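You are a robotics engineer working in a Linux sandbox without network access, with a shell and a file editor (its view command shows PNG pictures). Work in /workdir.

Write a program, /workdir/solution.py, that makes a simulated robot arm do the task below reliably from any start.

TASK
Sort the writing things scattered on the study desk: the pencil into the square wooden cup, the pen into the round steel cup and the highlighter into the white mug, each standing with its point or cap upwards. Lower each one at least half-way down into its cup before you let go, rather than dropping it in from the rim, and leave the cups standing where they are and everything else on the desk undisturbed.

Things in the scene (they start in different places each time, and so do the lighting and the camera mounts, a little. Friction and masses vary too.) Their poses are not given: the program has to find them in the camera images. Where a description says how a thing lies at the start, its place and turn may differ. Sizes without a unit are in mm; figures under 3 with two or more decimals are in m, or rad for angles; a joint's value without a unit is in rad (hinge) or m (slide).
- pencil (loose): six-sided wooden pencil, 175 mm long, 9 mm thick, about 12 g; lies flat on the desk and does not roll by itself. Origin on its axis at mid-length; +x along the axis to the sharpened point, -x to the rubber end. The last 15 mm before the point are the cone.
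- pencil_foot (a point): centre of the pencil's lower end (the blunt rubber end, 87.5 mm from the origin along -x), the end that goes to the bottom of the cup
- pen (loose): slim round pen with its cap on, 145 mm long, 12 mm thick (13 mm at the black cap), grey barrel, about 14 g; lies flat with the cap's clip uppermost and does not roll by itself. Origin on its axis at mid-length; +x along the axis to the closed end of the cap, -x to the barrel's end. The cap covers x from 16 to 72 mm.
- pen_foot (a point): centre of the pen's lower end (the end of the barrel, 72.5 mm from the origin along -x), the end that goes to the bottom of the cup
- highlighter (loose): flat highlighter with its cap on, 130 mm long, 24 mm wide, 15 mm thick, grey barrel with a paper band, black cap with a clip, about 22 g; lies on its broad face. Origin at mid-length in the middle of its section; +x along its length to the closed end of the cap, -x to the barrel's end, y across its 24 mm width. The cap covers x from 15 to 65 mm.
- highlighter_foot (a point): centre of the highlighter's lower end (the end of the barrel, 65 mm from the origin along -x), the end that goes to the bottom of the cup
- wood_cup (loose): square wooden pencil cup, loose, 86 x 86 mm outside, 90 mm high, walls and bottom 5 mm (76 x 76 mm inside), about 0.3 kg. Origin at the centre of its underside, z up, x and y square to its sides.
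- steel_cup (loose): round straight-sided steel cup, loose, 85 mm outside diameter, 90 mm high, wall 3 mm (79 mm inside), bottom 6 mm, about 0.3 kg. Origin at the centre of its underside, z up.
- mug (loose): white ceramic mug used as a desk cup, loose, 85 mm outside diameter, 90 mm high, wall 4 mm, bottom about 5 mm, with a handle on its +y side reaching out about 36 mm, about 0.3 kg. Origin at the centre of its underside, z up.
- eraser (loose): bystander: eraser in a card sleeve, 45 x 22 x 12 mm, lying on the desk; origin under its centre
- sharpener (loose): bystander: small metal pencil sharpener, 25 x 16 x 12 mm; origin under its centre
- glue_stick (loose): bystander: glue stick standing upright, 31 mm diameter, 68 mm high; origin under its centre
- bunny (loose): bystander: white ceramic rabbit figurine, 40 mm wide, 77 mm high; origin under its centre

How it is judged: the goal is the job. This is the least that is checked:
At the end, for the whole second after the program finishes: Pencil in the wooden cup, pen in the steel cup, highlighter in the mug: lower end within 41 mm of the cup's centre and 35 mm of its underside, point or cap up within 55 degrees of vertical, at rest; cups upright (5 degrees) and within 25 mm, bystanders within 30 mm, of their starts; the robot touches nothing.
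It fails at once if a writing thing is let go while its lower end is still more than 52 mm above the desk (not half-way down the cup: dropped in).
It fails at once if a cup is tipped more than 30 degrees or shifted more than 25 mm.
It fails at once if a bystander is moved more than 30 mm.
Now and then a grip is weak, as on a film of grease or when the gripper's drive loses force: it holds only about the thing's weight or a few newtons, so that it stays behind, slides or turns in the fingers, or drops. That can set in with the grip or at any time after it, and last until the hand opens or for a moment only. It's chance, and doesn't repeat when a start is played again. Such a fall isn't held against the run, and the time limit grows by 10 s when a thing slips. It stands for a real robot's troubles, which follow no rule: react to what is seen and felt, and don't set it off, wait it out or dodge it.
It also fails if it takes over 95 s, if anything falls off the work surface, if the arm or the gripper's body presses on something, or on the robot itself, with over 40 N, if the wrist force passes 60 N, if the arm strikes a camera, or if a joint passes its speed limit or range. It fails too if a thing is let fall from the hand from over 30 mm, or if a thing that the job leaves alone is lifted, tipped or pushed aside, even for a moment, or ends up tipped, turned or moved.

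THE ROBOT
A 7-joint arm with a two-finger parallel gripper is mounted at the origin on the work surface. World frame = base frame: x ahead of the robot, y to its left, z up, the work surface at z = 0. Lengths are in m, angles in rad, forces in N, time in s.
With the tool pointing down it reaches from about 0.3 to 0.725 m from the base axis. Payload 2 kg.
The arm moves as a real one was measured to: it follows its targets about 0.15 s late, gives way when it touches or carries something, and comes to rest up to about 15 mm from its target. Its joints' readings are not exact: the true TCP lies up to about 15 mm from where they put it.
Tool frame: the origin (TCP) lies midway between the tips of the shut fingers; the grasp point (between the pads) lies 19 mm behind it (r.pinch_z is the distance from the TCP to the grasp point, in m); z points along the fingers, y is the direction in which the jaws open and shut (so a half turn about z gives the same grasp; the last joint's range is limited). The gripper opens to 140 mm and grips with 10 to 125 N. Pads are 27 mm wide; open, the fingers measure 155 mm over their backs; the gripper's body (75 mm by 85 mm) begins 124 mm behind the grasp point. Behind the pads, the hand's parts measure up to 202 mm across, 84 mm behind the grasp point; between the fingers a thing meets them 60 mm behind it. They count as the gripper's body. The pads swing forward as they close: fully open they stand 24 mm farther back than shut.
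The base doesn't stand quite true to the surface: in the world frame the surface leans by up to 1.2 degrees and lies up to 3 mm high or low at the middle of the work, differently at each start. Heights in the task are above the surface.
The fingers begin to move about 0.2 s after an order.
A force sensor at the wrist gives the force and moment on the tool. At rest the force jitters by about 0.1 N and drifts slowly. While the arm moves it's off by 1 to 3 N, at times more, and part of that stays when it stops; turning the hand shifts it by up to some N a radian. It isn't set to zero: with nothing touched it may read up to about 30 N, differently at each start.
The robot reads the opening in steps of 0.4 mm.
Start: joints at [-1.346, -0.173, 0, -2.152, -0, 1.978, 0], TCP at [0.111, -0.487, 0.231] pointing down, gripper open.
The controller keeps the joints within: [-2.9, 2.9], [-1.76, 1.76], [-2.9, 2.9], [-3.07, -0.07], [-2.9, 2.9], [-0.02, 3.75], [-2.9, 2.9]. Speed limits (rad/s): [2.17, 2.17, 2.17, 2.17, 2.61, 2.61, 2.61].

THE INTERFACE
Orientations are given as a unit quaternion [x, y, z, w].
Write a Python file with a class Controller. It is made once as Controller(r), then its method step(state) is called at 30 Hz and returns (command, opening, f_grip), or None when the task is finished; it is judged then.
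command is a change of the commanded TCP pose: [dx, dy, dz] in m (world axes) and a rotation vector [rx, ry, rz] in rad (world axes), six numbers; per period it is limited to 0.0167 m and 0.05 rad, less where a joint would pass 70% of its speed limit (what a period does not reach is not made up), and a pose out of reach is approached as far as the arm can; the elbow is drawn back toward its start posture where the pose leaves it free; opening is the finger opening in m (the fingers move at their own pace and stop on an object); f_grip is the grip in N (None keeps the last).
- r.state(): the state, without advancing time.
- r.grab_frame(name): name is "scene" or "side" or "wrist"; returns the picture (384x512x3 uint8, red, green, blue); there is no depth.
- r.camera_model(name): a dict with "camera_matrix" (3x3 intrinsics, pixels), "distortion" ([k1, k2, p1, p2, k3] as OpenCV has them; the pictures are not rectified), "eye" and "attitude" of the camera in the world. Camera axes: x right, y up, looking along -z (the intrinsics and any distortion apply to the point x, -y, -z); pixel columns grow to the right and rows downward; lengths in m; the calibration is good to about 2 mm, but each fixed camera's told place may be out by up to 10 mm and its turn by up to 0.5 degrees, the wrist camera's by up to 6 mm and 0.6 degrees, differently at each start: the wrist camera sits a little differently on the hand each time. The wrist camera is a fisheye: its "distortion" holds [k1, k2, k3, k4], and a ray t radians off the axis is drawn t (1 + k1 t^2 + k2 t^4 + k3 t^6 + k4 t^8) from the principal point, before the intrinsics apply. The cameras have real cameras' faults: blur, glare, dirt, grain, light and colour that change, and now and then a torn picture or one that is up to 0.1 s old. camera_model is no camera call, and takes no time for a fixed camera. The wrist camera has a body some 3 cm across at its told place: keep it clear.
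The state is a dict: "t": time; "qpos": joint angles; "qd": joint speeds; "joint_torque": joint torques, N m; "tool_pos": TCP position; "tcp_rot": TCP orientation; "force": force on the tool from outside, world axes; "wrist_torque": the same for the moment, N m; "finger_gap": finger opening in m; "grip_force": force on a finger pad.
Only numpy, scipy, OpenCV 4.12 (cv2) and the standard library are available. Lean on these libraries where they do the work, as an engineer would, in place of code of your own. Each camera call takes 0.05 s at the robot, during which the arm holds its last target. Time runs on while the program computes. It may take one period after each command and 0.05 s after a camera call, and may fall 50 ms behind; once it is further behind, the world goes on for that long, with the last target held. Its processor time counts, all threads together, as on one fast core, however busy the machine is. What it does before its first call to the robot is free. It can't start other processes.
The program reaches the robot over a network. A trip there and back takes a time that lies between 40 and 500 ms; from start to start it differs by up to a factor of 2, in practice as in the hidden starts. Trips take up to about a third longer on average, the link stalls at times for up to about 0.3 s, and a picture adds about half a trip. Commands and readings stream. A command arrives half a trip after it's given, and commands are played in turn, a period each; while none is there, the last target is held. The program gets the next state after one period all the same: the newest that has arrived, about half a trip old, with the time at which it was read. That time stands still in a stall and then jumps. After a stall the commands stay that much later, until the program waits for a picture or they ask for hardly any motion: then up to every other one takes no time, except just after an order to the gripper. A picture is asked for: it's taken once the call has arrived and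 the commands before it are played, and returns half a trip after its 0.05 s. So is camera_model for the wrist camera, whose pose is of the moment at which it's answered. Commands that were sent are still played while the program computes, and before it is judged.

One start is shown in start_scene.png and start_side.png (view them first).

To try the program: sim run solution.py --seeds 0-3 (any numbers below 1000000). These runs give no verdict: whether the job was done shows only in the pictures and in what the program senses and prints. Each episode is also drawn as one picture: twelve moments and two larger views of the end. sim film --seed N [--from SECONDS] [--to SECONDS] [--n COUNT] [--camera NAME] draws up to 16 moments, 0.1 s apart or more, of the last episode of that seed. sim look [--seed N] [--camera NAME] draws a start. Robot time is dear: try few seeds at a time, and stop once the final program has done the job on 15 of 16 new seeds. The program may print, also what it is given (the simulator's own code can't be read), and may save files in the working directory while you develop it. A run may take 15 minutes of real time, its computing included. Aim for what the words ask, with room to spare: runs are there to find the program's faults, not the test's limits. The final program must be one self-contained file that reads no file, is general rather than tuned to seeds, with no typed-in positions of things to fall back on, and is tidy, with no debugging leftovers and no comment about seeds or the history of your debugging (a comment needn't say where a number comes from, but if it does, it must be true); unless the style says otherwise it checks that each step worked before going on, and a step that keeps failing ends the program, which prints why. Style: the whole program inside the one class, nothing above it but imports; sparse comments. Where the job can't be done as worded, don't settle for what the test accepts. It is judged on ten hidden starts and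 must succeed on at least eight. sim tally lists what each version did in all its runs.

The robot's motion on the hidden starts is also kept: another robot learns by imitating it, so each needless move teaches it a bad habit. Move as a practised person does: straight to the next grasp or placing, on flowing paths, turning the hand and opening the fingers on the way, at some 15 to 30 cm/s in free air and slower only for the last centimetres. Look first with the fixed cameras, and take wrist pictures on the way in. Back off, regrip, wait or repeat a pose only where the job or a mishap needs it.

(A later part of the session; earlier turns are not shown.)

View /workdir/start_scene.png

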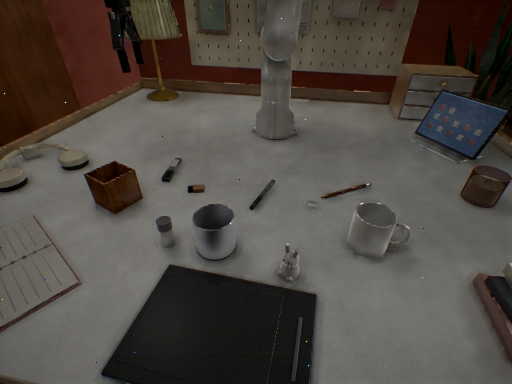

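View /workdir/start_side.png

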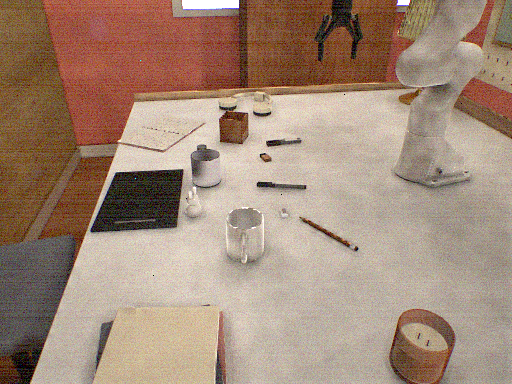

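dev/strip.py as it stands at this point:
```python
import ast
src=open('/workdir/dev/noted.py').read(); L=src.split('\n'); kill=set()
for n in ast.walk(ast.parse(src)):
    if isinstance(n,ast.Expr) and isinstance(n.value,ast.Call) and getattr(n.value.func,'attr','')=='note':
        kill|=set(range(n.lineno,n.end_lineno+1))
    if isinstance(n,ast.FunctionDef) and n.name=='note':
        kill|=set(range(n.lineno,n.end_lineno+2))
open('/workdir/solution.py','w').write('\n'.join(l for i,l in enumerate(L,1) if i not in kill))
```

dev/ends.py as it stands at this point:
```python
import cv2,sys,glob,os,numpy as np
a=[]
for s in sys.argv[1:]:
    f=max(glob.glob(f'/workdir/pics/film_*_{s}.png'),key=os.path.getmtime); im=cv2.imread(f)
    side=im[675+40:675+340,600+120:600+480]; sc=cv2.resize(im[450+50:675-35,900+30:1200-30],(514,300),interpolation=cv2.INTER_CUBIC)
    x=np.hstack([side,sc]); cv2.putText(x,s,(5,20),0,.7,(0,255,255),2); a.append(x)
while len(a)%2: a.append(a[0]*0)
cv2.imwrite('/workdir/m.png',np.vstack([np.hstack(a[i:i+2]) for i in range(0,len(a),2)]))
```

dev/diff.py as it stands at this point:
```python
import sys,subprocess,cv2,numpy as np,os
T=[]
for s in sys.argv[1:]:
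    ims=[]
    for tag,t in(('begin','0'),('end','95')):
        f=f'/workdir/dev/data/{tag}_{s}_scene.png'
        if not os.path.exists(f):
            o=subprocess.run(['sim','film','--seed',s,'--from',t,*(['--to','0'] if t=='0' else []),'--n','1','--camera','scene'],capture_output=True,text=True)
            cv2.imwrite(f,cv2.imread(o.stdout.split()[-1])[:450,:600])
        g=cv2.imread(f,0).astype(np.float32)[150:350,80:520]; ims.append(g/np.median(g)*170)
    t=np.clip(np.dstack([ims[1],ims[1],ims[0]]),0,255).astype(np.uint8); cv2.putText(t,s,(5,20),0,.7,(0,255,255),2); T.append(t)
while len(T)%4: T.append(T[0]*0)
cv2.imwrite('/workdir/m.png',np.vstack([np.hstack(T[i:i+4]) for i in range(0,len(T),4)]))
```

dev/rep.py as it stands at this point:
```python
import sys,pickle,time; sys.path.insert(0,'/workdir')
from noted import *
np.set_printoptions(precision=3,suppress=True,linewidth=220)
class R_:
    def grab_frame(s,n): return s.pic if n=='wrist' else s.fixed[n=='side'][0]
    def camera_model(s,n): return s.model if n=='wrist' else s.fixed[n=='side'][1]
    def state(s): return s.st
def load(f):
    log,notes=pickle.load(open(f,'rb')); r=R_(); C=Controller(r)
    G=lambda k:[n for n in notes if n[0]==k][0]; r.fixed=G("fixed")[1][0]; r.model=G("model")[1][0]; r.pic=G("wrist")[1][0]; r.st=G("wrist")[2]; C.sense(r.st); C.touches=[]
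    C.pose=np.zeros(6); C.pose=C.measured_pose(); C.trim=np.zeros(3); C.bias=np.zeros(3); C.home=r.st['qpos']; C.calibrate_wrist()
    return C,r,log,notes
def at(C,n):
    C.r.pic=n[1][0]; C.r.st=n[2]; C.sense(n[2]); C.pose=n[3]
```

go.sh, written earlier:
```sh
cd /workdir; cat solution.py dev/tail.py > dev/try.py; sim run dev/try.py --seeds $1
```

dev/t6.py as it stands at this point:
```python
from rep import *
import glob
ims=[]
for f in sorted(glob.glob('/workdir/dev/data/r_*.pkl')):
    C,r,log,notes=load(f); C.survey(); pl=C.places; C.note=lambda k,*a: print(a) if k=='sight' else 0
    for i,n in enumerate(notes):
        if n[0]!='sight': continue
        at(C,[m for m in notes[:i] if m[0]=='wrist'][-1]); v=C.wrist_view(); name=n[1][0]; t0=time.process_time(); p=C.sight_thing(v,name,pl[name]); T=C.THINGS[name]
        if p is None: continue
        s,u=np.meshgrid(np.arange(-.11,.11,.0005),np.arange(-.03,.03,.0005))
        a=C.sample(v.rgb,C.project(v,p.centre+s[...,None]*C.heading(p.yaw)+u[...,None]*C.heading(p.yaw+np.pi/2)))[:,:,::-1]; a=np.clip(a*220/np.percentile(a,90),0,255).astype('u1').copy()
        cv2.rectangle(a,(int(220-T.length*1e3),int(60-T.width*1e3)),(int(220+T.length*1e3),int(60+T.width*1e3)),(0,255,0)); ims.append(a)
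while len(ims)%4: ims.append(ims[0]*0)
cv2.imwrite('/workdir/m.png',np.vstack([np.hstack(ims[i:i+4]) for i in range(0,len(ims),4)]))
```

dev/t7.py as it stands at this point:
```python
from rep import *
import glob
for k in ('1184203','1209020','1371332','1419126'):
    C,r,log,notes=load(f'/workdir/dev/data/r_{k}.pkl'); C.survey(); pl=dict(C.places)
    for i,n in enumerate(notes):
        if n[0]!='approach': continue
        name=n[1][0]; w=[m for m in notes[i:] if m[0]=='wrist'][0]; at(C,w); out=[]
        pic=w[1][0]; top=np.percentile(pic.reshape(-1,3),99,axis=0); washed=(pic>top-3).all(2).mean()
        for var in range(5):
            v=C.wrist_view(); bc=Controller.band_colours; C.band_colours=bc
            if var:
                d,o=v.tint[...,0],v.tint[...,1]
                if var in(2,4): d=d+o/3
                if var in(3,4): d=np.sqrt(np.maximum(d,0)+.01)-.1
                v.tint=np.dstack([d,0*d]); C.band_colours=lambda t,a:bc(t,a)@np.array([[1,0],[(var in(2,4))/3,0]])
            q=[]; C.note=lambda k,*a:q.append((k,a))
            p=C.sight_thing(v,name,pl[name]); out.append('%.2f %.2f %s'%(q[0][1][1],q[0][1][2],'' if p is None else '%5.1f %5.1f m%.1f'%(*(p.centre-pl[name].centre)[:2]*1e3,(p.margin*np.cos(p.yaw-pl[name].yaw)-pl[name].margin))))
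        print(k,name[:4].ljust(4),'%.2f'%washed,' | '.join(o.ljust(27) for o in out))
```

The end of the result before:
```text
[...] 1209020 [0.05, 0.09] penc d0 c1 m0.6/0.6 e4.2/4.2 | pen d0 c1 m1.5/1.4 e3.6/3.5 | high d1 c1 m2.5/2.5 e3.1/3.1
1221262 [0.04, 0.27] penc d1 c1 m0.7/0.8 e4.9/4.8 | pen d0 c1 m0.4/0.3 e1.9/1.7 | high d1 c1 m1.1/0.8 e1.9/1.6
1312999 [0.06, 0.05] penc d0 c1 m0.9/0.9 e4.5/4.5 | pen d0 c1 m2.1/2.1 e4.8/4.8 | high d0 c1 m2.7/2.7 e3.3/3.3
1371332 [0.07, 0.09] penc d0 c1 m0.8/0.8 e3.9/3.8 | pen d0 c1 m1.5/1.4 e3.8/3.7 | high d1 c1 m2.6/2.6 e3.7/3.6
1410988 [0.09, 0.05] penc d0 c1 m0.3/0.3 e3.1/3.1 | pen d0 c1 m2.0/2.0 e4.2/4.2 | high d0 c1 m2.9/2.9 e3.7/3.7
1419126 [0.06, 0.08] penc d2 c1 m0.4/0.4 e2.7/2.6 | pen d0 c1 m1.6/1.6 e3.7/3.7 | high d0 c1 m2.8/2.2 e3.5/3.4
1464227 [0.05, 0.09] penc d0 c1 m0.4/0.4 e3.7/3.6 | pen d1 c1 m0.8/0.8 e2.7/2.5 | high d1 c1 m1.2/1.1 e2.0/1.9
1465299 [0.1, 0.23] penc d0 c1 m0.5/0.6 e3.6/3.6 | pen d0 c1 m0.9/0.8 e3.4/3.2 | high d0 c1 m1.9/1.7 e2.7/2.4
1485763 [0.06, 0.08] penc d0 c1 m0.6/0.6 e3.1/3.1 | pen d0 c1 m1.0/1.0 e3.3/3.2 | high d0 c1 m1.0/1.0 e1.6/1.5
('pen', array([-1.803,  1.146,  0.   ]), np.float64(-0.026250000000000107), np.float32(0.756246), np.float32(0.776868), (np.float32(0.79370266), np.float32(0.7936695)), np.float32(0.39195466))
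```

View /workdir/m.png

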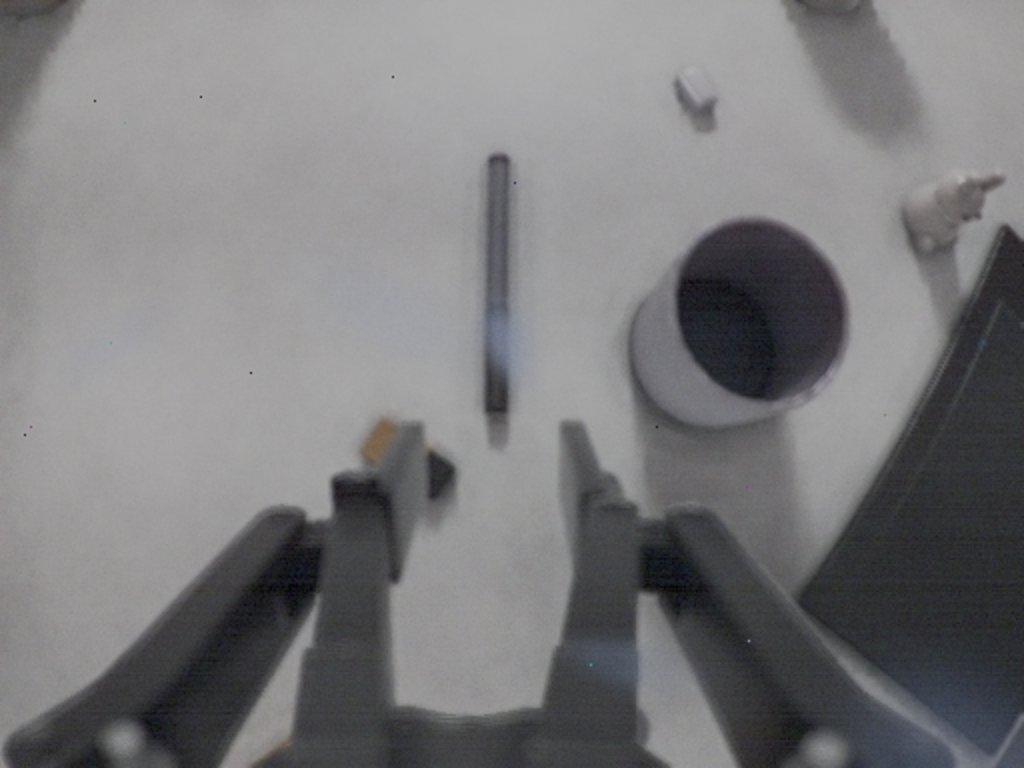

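```bash
cd /workdir; python3 dev/strip.py; awk 'length>120{print FNR}' solution.py; grep -c note solution.py; cat > dev/batch.sh <<'EOF'
cd /workdir; sim run solution.py --seeds $1-$2 | grep -v drawn; sim tally | tail -1
S=$(seq $1 $2); python3 dev/ends.py $S; cp m.png a.png; python3 dev/foot.py $S; python3 dev/diff.py $S
python3 - <<'P'
import cv2,numpy as np
I=[cv2.imread(f) for f in('a.png','t.png','m.png')]
cv2.imwrite('m.png',np.vstack([cv2.resize(i,(1748,i.shape[0]*1748//i.shape[1])) for i in I]))
P
EOF
bash dev/batch.sh 200 203
```

View /workdir/m.png

```text
0
seed 200: ran (38.21 s, 1.13 s of it while the program computed)
  peaks (forces smoothed over 0.04 s; joint_speed as a share of its limit): {'wrist_N': 12.41, 'joint_speed': 0.6}
seed 201: ran (38.15 s, 1.32 s of it while the program computed)
  peaks (forces smoothed over 0.04 s; joint_speed as a share of its limit): {'wrist_N': 14.6, 'joint_speed': 0.67}
seed 202: ran (42.13 s, 1.05 s of it while the program computed)
  peaks (forces smoothed over 0.04 s; joint_speed as a share of its limit): {'wrist_N': 14.76, 'joint_speed': 0.59}
seed 203: ran (45.65 s, 1.5 s of it while the program computed)
  peaks (forces smoothed over 0.04 s; joint_speed as a share of its limit): {'wrist_N': 16.38, 'joint_speed': 0.58}
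4 run
version 14, solution.py as it stands: 4 runs, on seeds 200-203; peak wrist force 16 N, highest fall 17 mm, largest shift of a thing to be left alone 1 mm
```

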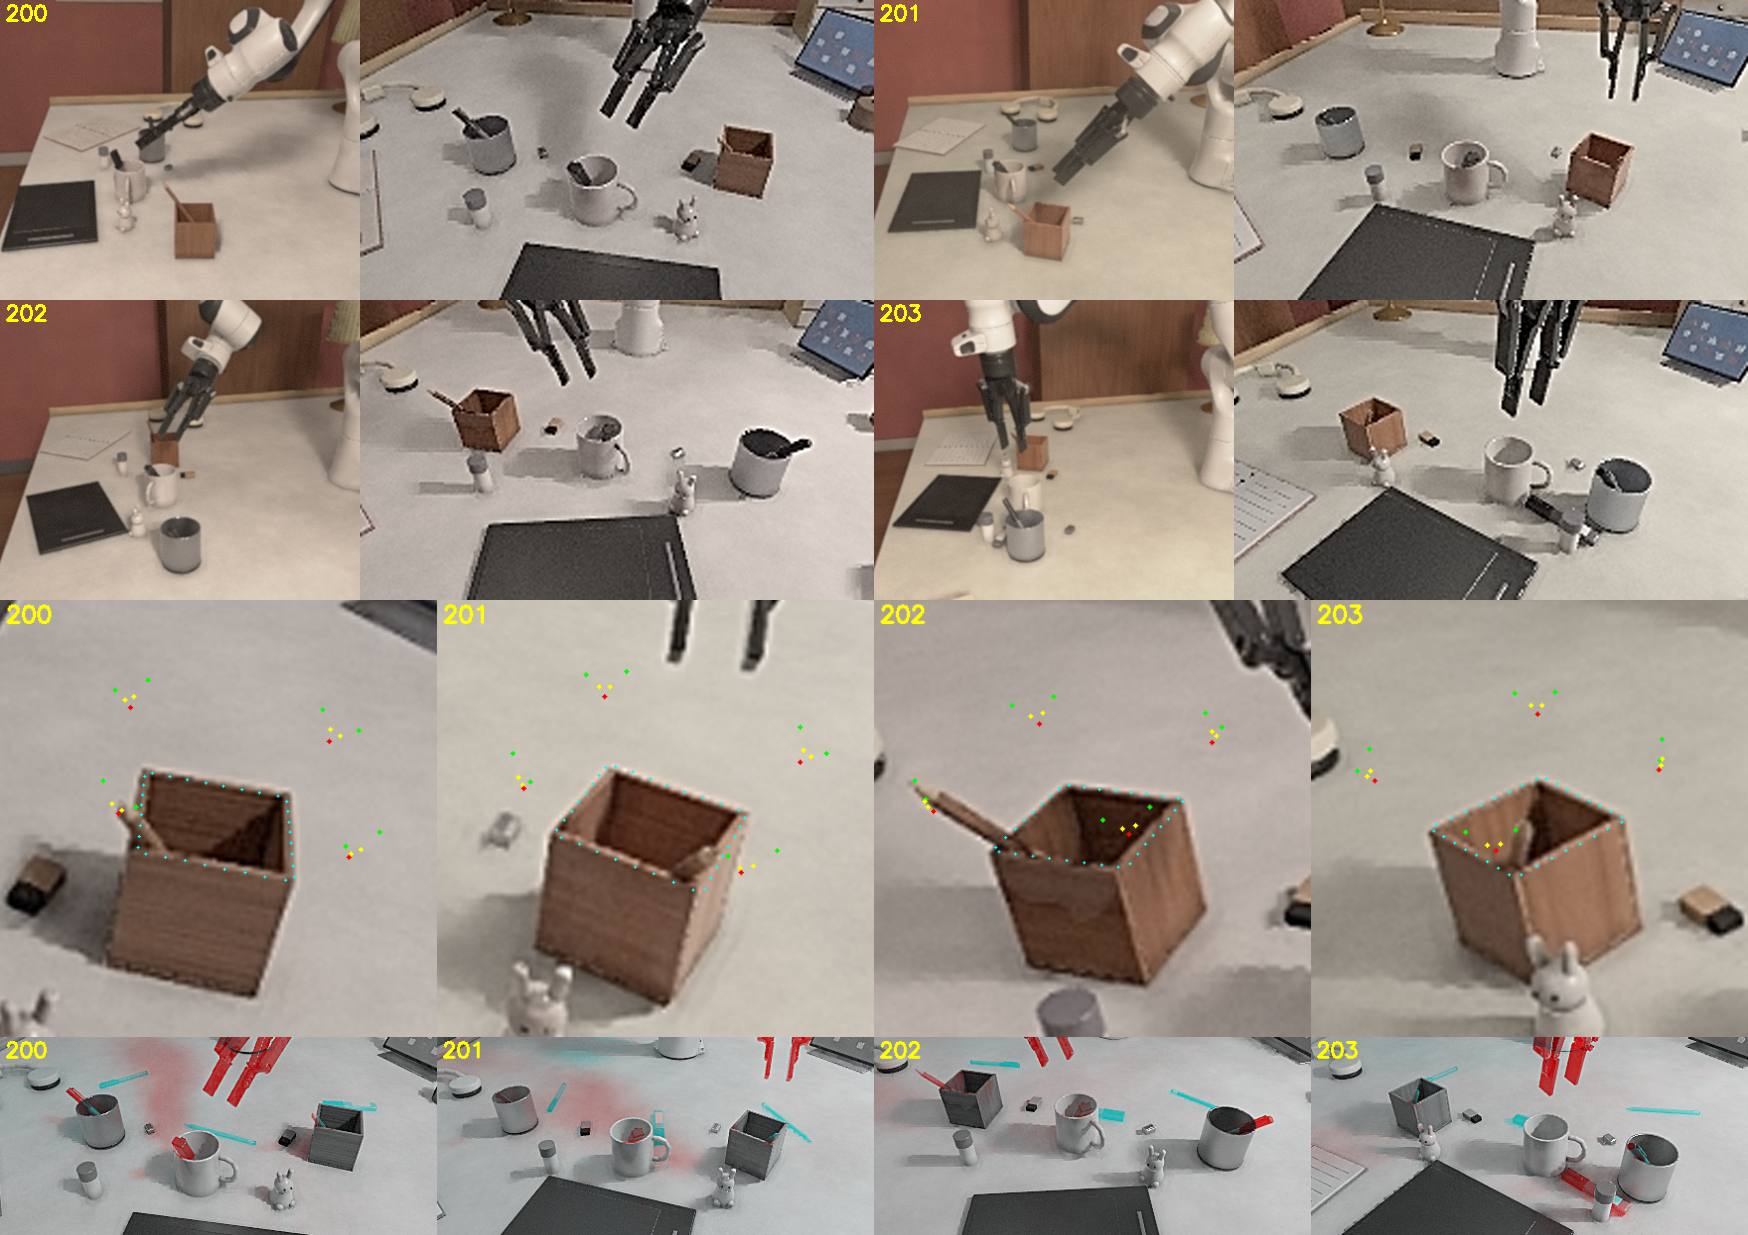

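```bash
cd /workdir; sim film --seed 203 --from 30 --to 45.6 --n 16 --camera scene;  sim film --seed 203 --from 30 --to 45.6 --n 16 --camera side; sim film --seed 203 --from 30 --to 45.6 --n 16 --camera wrist; ls -t pics | head -3 | tac | sed 's#^#pics/#' | xargs python3 -c "
import sys,cv2,numpy as np
I=[cv2.imread(f) for f in sys.argv[1:]]; cv2.imwrite('a.png',I[0]); cv2.imwrite('t.png',np.hstack(I[1:]))"
```

View /workdir/a.png

View /workdir/t.png

```text
picture: /workdir/pics/part_71_203.png
picture: /workdir/pics/part_72_203.png
picture: /workdir/pics/part_73_203.png
```

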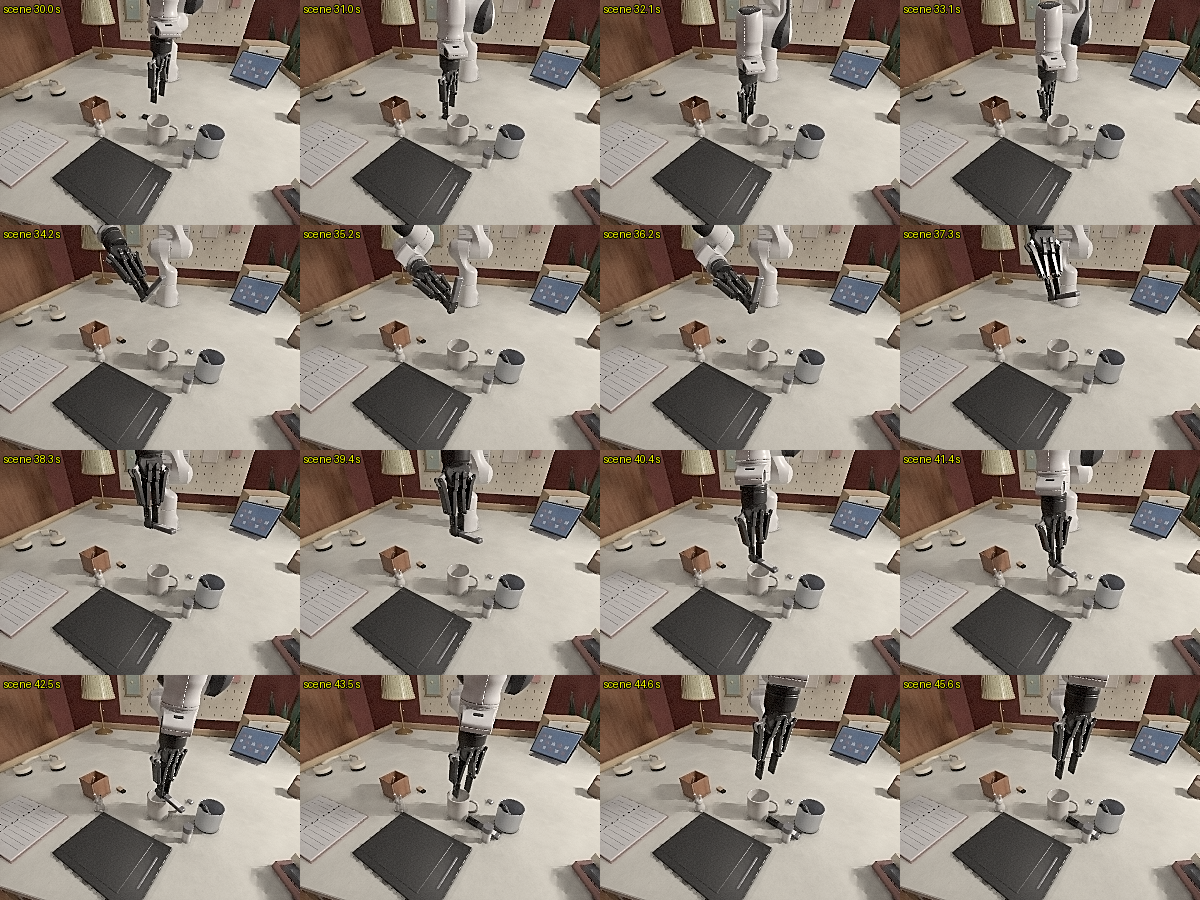

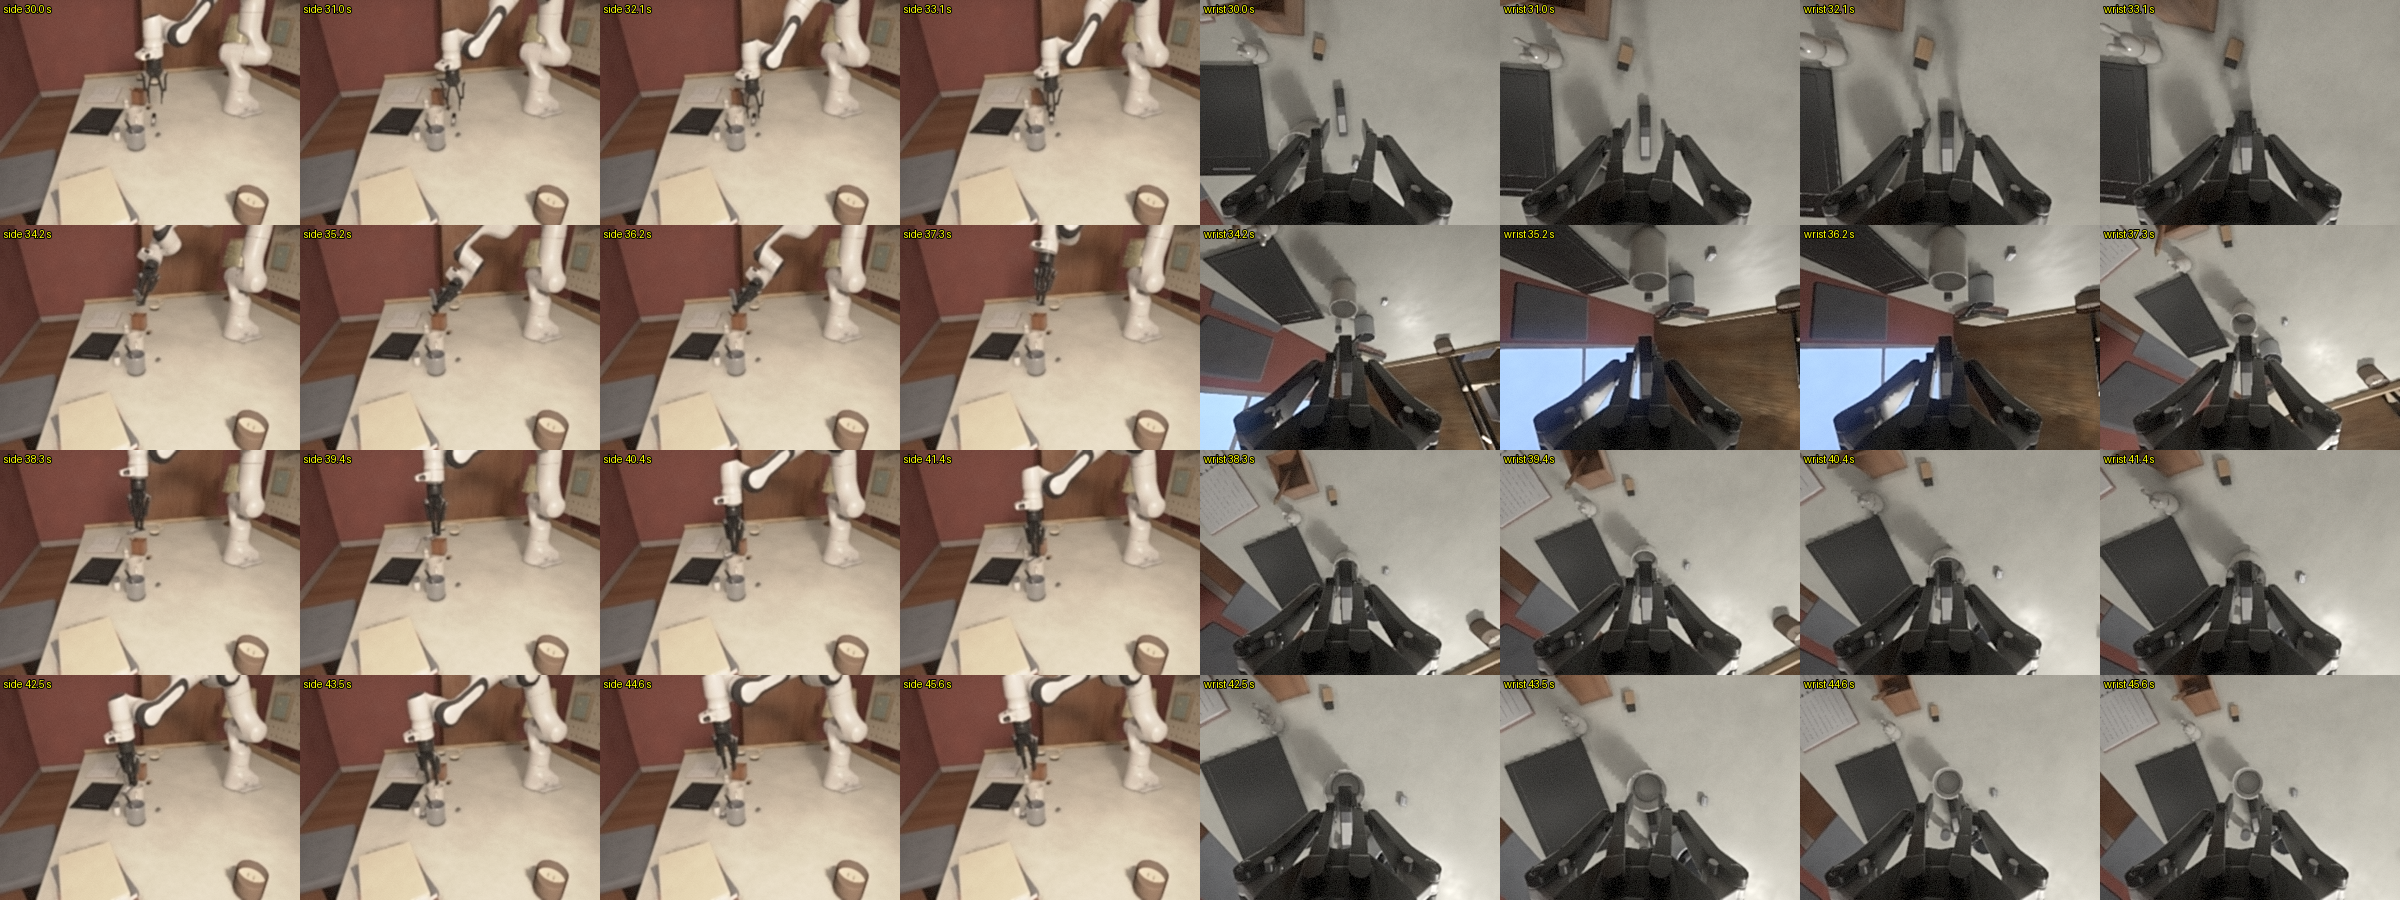

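```bash
cd /workdir; bash dev/go.sh 203
```

```text
seed 203: ran (44.58 s, 1.12 s of it while the program computed)
  peaks (forces smoothed over 0.04 s; joint_speed as a share of its limit): {'wrist_N': 15.6, 'joint_speed': 0.56}
  printed:
    1.2 approach ['pen', ([ 0.411, -0.364, 0.114, -0.532, -0.42 , 0.  ]), 1.668]
    3.5 sight ['pen', ([10.118, 5.355, 0.  ]), 0.088, 0.847, 0.781, [0.868, 0.832], 1.064]
    3.5 grasp [[0.115, 0.42, -0.445], [0.023, 0.013], 0.463]
    6.5 touch [([ 1.465, -0.546,  2.223, -14.587, -16.006, -12.099])]
    7.2 closed [8.464, 40.032, ([ 3.221,  0.606,  3.483, -12.907, -13.106, -7.271])]
    7.2 carry [([ 0.609, 0.25 , 0.248, -0.938, 0.868, 0.  ]), [0.18, None], 4.475]
    10.8 cup ['steel cup', ([-1.5 , 2.25, 0. ]), 0.598, 0.0]
    10.8 held ['pen', ([-0.05, 0. , 0. ]), 3.156]
    10.8 held4 [([0., 0., 0.]), 3.042]
    13.5 bottom [([2.06 , 2.488, 2.212]), ([ 2.114, 1.069, -2.282]), 0.008]
    14.2 approach ['pencil', ([ 0.379, 0.206, 0.114, -1.449, -0.42 , 0.  ]), 1.653]
    16.7 sight ['pencil', ([-4.331, 4.506, 0.  ]), 0.018, 0.921, 0.898, [0.854, 0.467], 0.654]
    16.7 grasp [[0.125, 0.42, -1.431], [0.022, 0.022], 0.467]
    18.9 touch [([ 4.884,  3.508, -3.065, -9.859,  3.236, -27.992])]
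    19.5 closed [5.52, 40.553, ([ 6.703,  2.396, -1.791, -7.421, -7.162, -10.439])]
    19.5 carry [([ 0.527, -0.262, 0.255, 0.858, 0.874, 0.  ]), [0.18, None], 5.319]
    23.5 cup ['wooden cup', ([11.25, 9.75, 0. ]), 0.705, 0.0]
    23.5 held ['pencil', ([0.  , 0.  , 0.003]), 3.228]
    23.5 held4 [([0.  , 0.  , 0.003]), 3.228]
    25.5 bottom [([ 9.942, -2.747, 19.321]), ([0.737, 1.743, 0.308]), 0.006]
    26.2 approach ['highlighter', ([ 0.496, 0.031, 0.109, 1.266, -0.04 , 0.  ]), 3.366]
    28.9 sight ['highlighter', ([16.281, -1.984, 0.  ]), 0.1, 0.811, 0.464, [0.725, 0.124], 1.216]
    28.9 grasp [[0.107, 0.04, 1.366], [0.029, 0.026], 1.974]
    31.1 touch [([ 0.93 ,  1.194, -0.023, -11.053, -8.188, 20.826])]
    31.7 closed [21.712, 40.925, ([ 8.324,  2.156,  1.766, -10.642,  6.932,  9.26 ])]
    31.7 carry [([0.594, 0.037, 0.239, 0.859, 1.268, 0.  ]), [0.26, None], 3.601]
    34.2 cup ['mug', ([4.5, 9. , 0. ]), 0.549, 0.0]
    34.2 held ['highlighter', ([-1.5 , 0.  , 0.006]), 0.096]
    34.8 held2 [([0.15 , 0.008, 0.003]), 0.503]
    34.8 held2 [([-0.95 , 0.02 , 0.003]), 0.338]
    34.8 held3 [([-1.5 , 0.  , 0.006]), 0.458]
    34.8 held4 [([-1.5 , 0.  , 0.006]), 0.096]
    34.8 carry [([0.568, 0.018, 0.242, 0.87 , 0.038, 0.  ]), [0.18, None], 2.815]
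    37.2 held ['highlighter', ([0.  , 0.  , 0.006]), 0.608]
    37.7 held2 [([-0.3 , -0.01 , 0.003]), 0.258]
    37.7 held2 [([-0.6 , 0.022, -0.009]), 0.173]
    37.7 held3 [([0.  , 0.  , 0.006]), 0.737]
    37.7 held4 [([0.  , 0.  , 0.006]), 0.608]
    40.4 bottom [([-0.177, -0.101, -3.021]), ([ 0.349, -0.167, 1.598]), 0.022]
    done at 43.0
    key 1279166
seed 203 drawn, picture: /workdir/pics/film_61_203.png
1 run
```

```bash
cd /workdir/dev; cat > t10.py <<'EOF'
from rep import *
C,r,log,notes=load('/workdir/dev/data/r_1279166.pkl'); fv=C.fixed_views(); C.survey(); p=C.places['highlighter']; print(vars(p))
i=[i for i,n in enumerate(notes) if n[0]=='approach' and n[1][0]=='highlighter'][0]; w=[m for m in notes[i:] if m[0]=='wrist'][0]; at(C,w); v=C.wrist_view()
out=[]
for u in fv+[v]:
    p0=C.project(u,p.centre)-(60 if u is not v else 150); Z=5 if u is not v else 2
    im=cv2.warpAffine(np.clip(u.rgb[...,::-1]*220/np.percentile(u.rgb,95),0,255).astype('u1'),np.array([[Z,0,-Z*p0[0]],[0,Z,-Z*p0[1]]],float),(600,600))
    a,b=(((C.project(u,p.centre+k*.065*C.heading(p.yaw))-p0)*Z).astype(int).tolist() for k in(-1,1)); cv2.arrowedLine(im,a,b,(0,0,255)); out.append(im)
cv2.imwrite('/workdir/m.png',np.hstack(out))
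EOF
python3 t10.py
```

View /workdir/m.png

```text
{'centre': array([ 0.468, -0.057,  0.007]), 'yaw': np.float64(1.2655972450961723), 'evidence': np.float32(1.7208862), 'score': np.float32(0.8309686), 'spine': array([[ 0.452, -0.109,  0.007],
       [ 0.456, -0.096,  0.007],
       [ 0.46 , -0.083,  0.007],
       [ 0.464, -0.07 ,  0.007],
       [ 0.468, -0.057,  0.007],
       [ 0.473, -0.044,  0.007],
       [ 0.477, -0.03 ,  0.007],
       [ 0.481, -0.017,  0.007],
       [ 0.485, -0.004,  0.007]]), 'margin': np.float32(1.2164294)}
```

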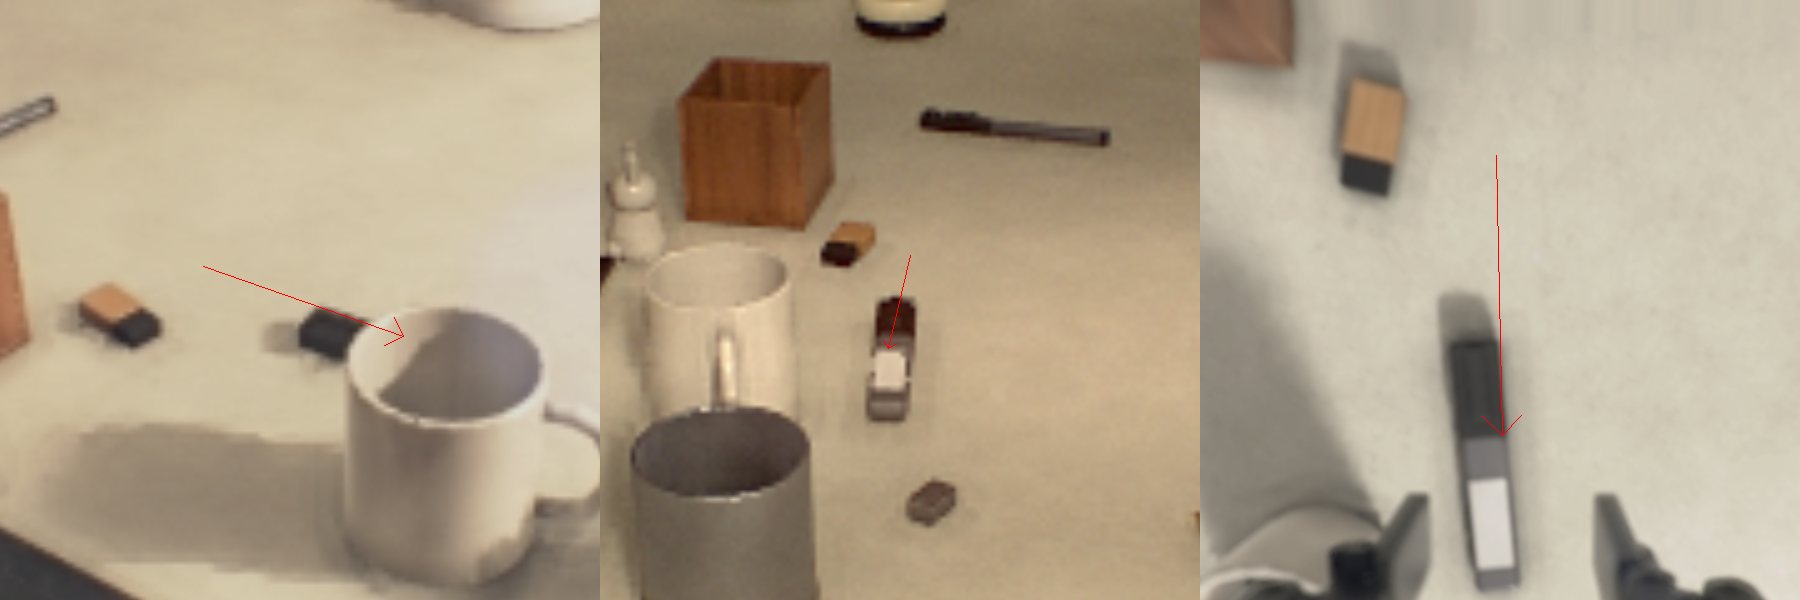

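```bash
cd /workdir/dev; cat > t11.py <<'EOF'
from rep import *
import glob
H='highlighter'
def barrel(C,v,centre,yaw):
    T=C.THINGS[H]; F=C.heading(yaw+np.array([0,np.pi/2])); out=[]
    for pts in([(x,k*.012) for x in np.linspace(-.06,-.01,12) for k in(1,-1)],[(x,k*.38*.024) for x in np.linspace(*T.label,10) for k in(1,-1)]):
        out.append(max(C.edge_score(v,centre+.0075*C.UP+np.add(pts,(0,a))@F,F[0],np.zeros((1,3)))[0] for a in(-.001,0,.001)))
    return np.round(out,2)
C,r,log,notes=load('/workdir/dev/data/r_1279166.pkl'); fv=C.fixed_views(); C.survey(); p=C.places[H]
for k,u in enumerate(fv):
    C.hide_cups(u,k)
    for xy,yaw in C.cap_candidates(u,H,4,.3,.62): print(k,xy,round(yaw,2))
    for cen,yaw in((p.centre,p.yaw),(p.centre+.08*C.heading(p.yaw),p.yaw+np.pi)): print(k,vars(C.fit_thing(u,H,cen,yaw,(.024,.024,.14),(.008,.006,.07))))
for f in sorted(glob.glob('/workdir/dev/data/r_*.pkl')):
    C,r,log,notes=load(f); C.survey(); p=C.places[H]
    i=[i for i,n in enumerate(notes) if n[0]=='approach' and n[1][0]==H][0]; w=[m for m in notes[i:] if m[0]=='wrist'][0]; at(C,w); v=C.wrist_view(); C.hide_cups(v); o=[]
    for cen,yaw in((p.centre,p.yaw),(p.centre+.08*C.heading(p.yaw),p.yaw+np.pi)):
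        b=C.fit_thing(v,H,cen,yaw,(.032,.03,.14),(.008,.003,.07),True); st,c2=C.step_match(v,H,b.centre,b.yaw); c2,y2=C.align_with_label(v,H,c2,b.yaw); o.append('%.2f %.2f %s'%(b.score,st,barrel(C,v,c2,y2)))
    print(f[-11:-4],'   |   '.join(o))
EOF
python3 t11.py
```

```text
0 [0.484 0.011] 4.91
0 [ 0.497 -0.177] 1.18
0 [ 0.413 -0.575] 2.55
0 [0.377 0.268] 5.11
0 {'centre': array([ 0.488, -0.061,  0.007]), 'yaw': np.float64(1.1868472450961722), 'score': np.float32(0.6984438)}
0 {'centre': array([0.509, 0.013, 0.007]), 'yaw': np.float64(4.477189898685966), 'score': np.float32(0.70115)}
1 [ 0.331 -0.325] 5.89
1 [ 0.397 -0.562] 2.95
1 [ 0.465 -0.058] 1.18
1 [ 0.477 -0.173] 1.18
1 {'centre': array([ 0.466, -0.057,  0.007]), 'yaw': np.float64(1.2655972450961723), 'score': np.float32(0.8303249)}
1 {'centre': array([0.485, 0.002, 0.007]), 'yaw': np.float64(4.503439898685966), 'score': np.float32(0.83720654)}
1087794 0.85 0.82 [0.8  0.86]   |   0.77 0.49 [-0.04 -0.11]
1106848 0.89 0.90 [0.85 0.86]   |   0.80 0.65 [ 0.01 -0.12]
1179024 0.86 0.81 [0.84 0.82]   |   0.79 0.47 [ 0.06 -0.04]
1183841 0.86 0.82 [0.87 0.91]   |   0.80 0.57 [0.01 0.  ]
1184203 0.89 0.86 [0.45 0.64]   |   0.79 0.58 [-0. -0.]
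1209020 0.85 0.81 [0.69 0.78]   |   0.83 0.64 [ 0.   -0.01]
1221262 0.83 0.82 [0.85 0.85]   |   0.75 0.54 [ 0.02 -0.09]
1279166 0.81 0.73 [ 0.04 -0.02]   |   0.84 0.85 [0.83 0.82]
1312999 0.84 0.77 [0.81 0.86]   |   0.79 0.62 [ 0.05 -0.05]
1371332 0.84 0.73 [0.77 0.89]   |   0.81 0.54 [ 0.01 -0.  ]
1410988 0.84 0.89 [0.86 0.86]   |   0.76 0.58 [0.   0.01]
1419126 0.82 0.87 [0.8  0.83]   |   0.78 0.64 [ 0.03 -0.02]
1464227 0.88 0.91 [0.84 0.88]   |   0.79 0.58 [-0.02 -0.1 ]
1465299 0.83 0.94 [0.77 0.88]   |   0.69 0.68 [ 0.01 -0.07]
1485763 0.88 0.94 [0.83 0.88]   |   0.78 0.66 [-0.05 -0.09]
```

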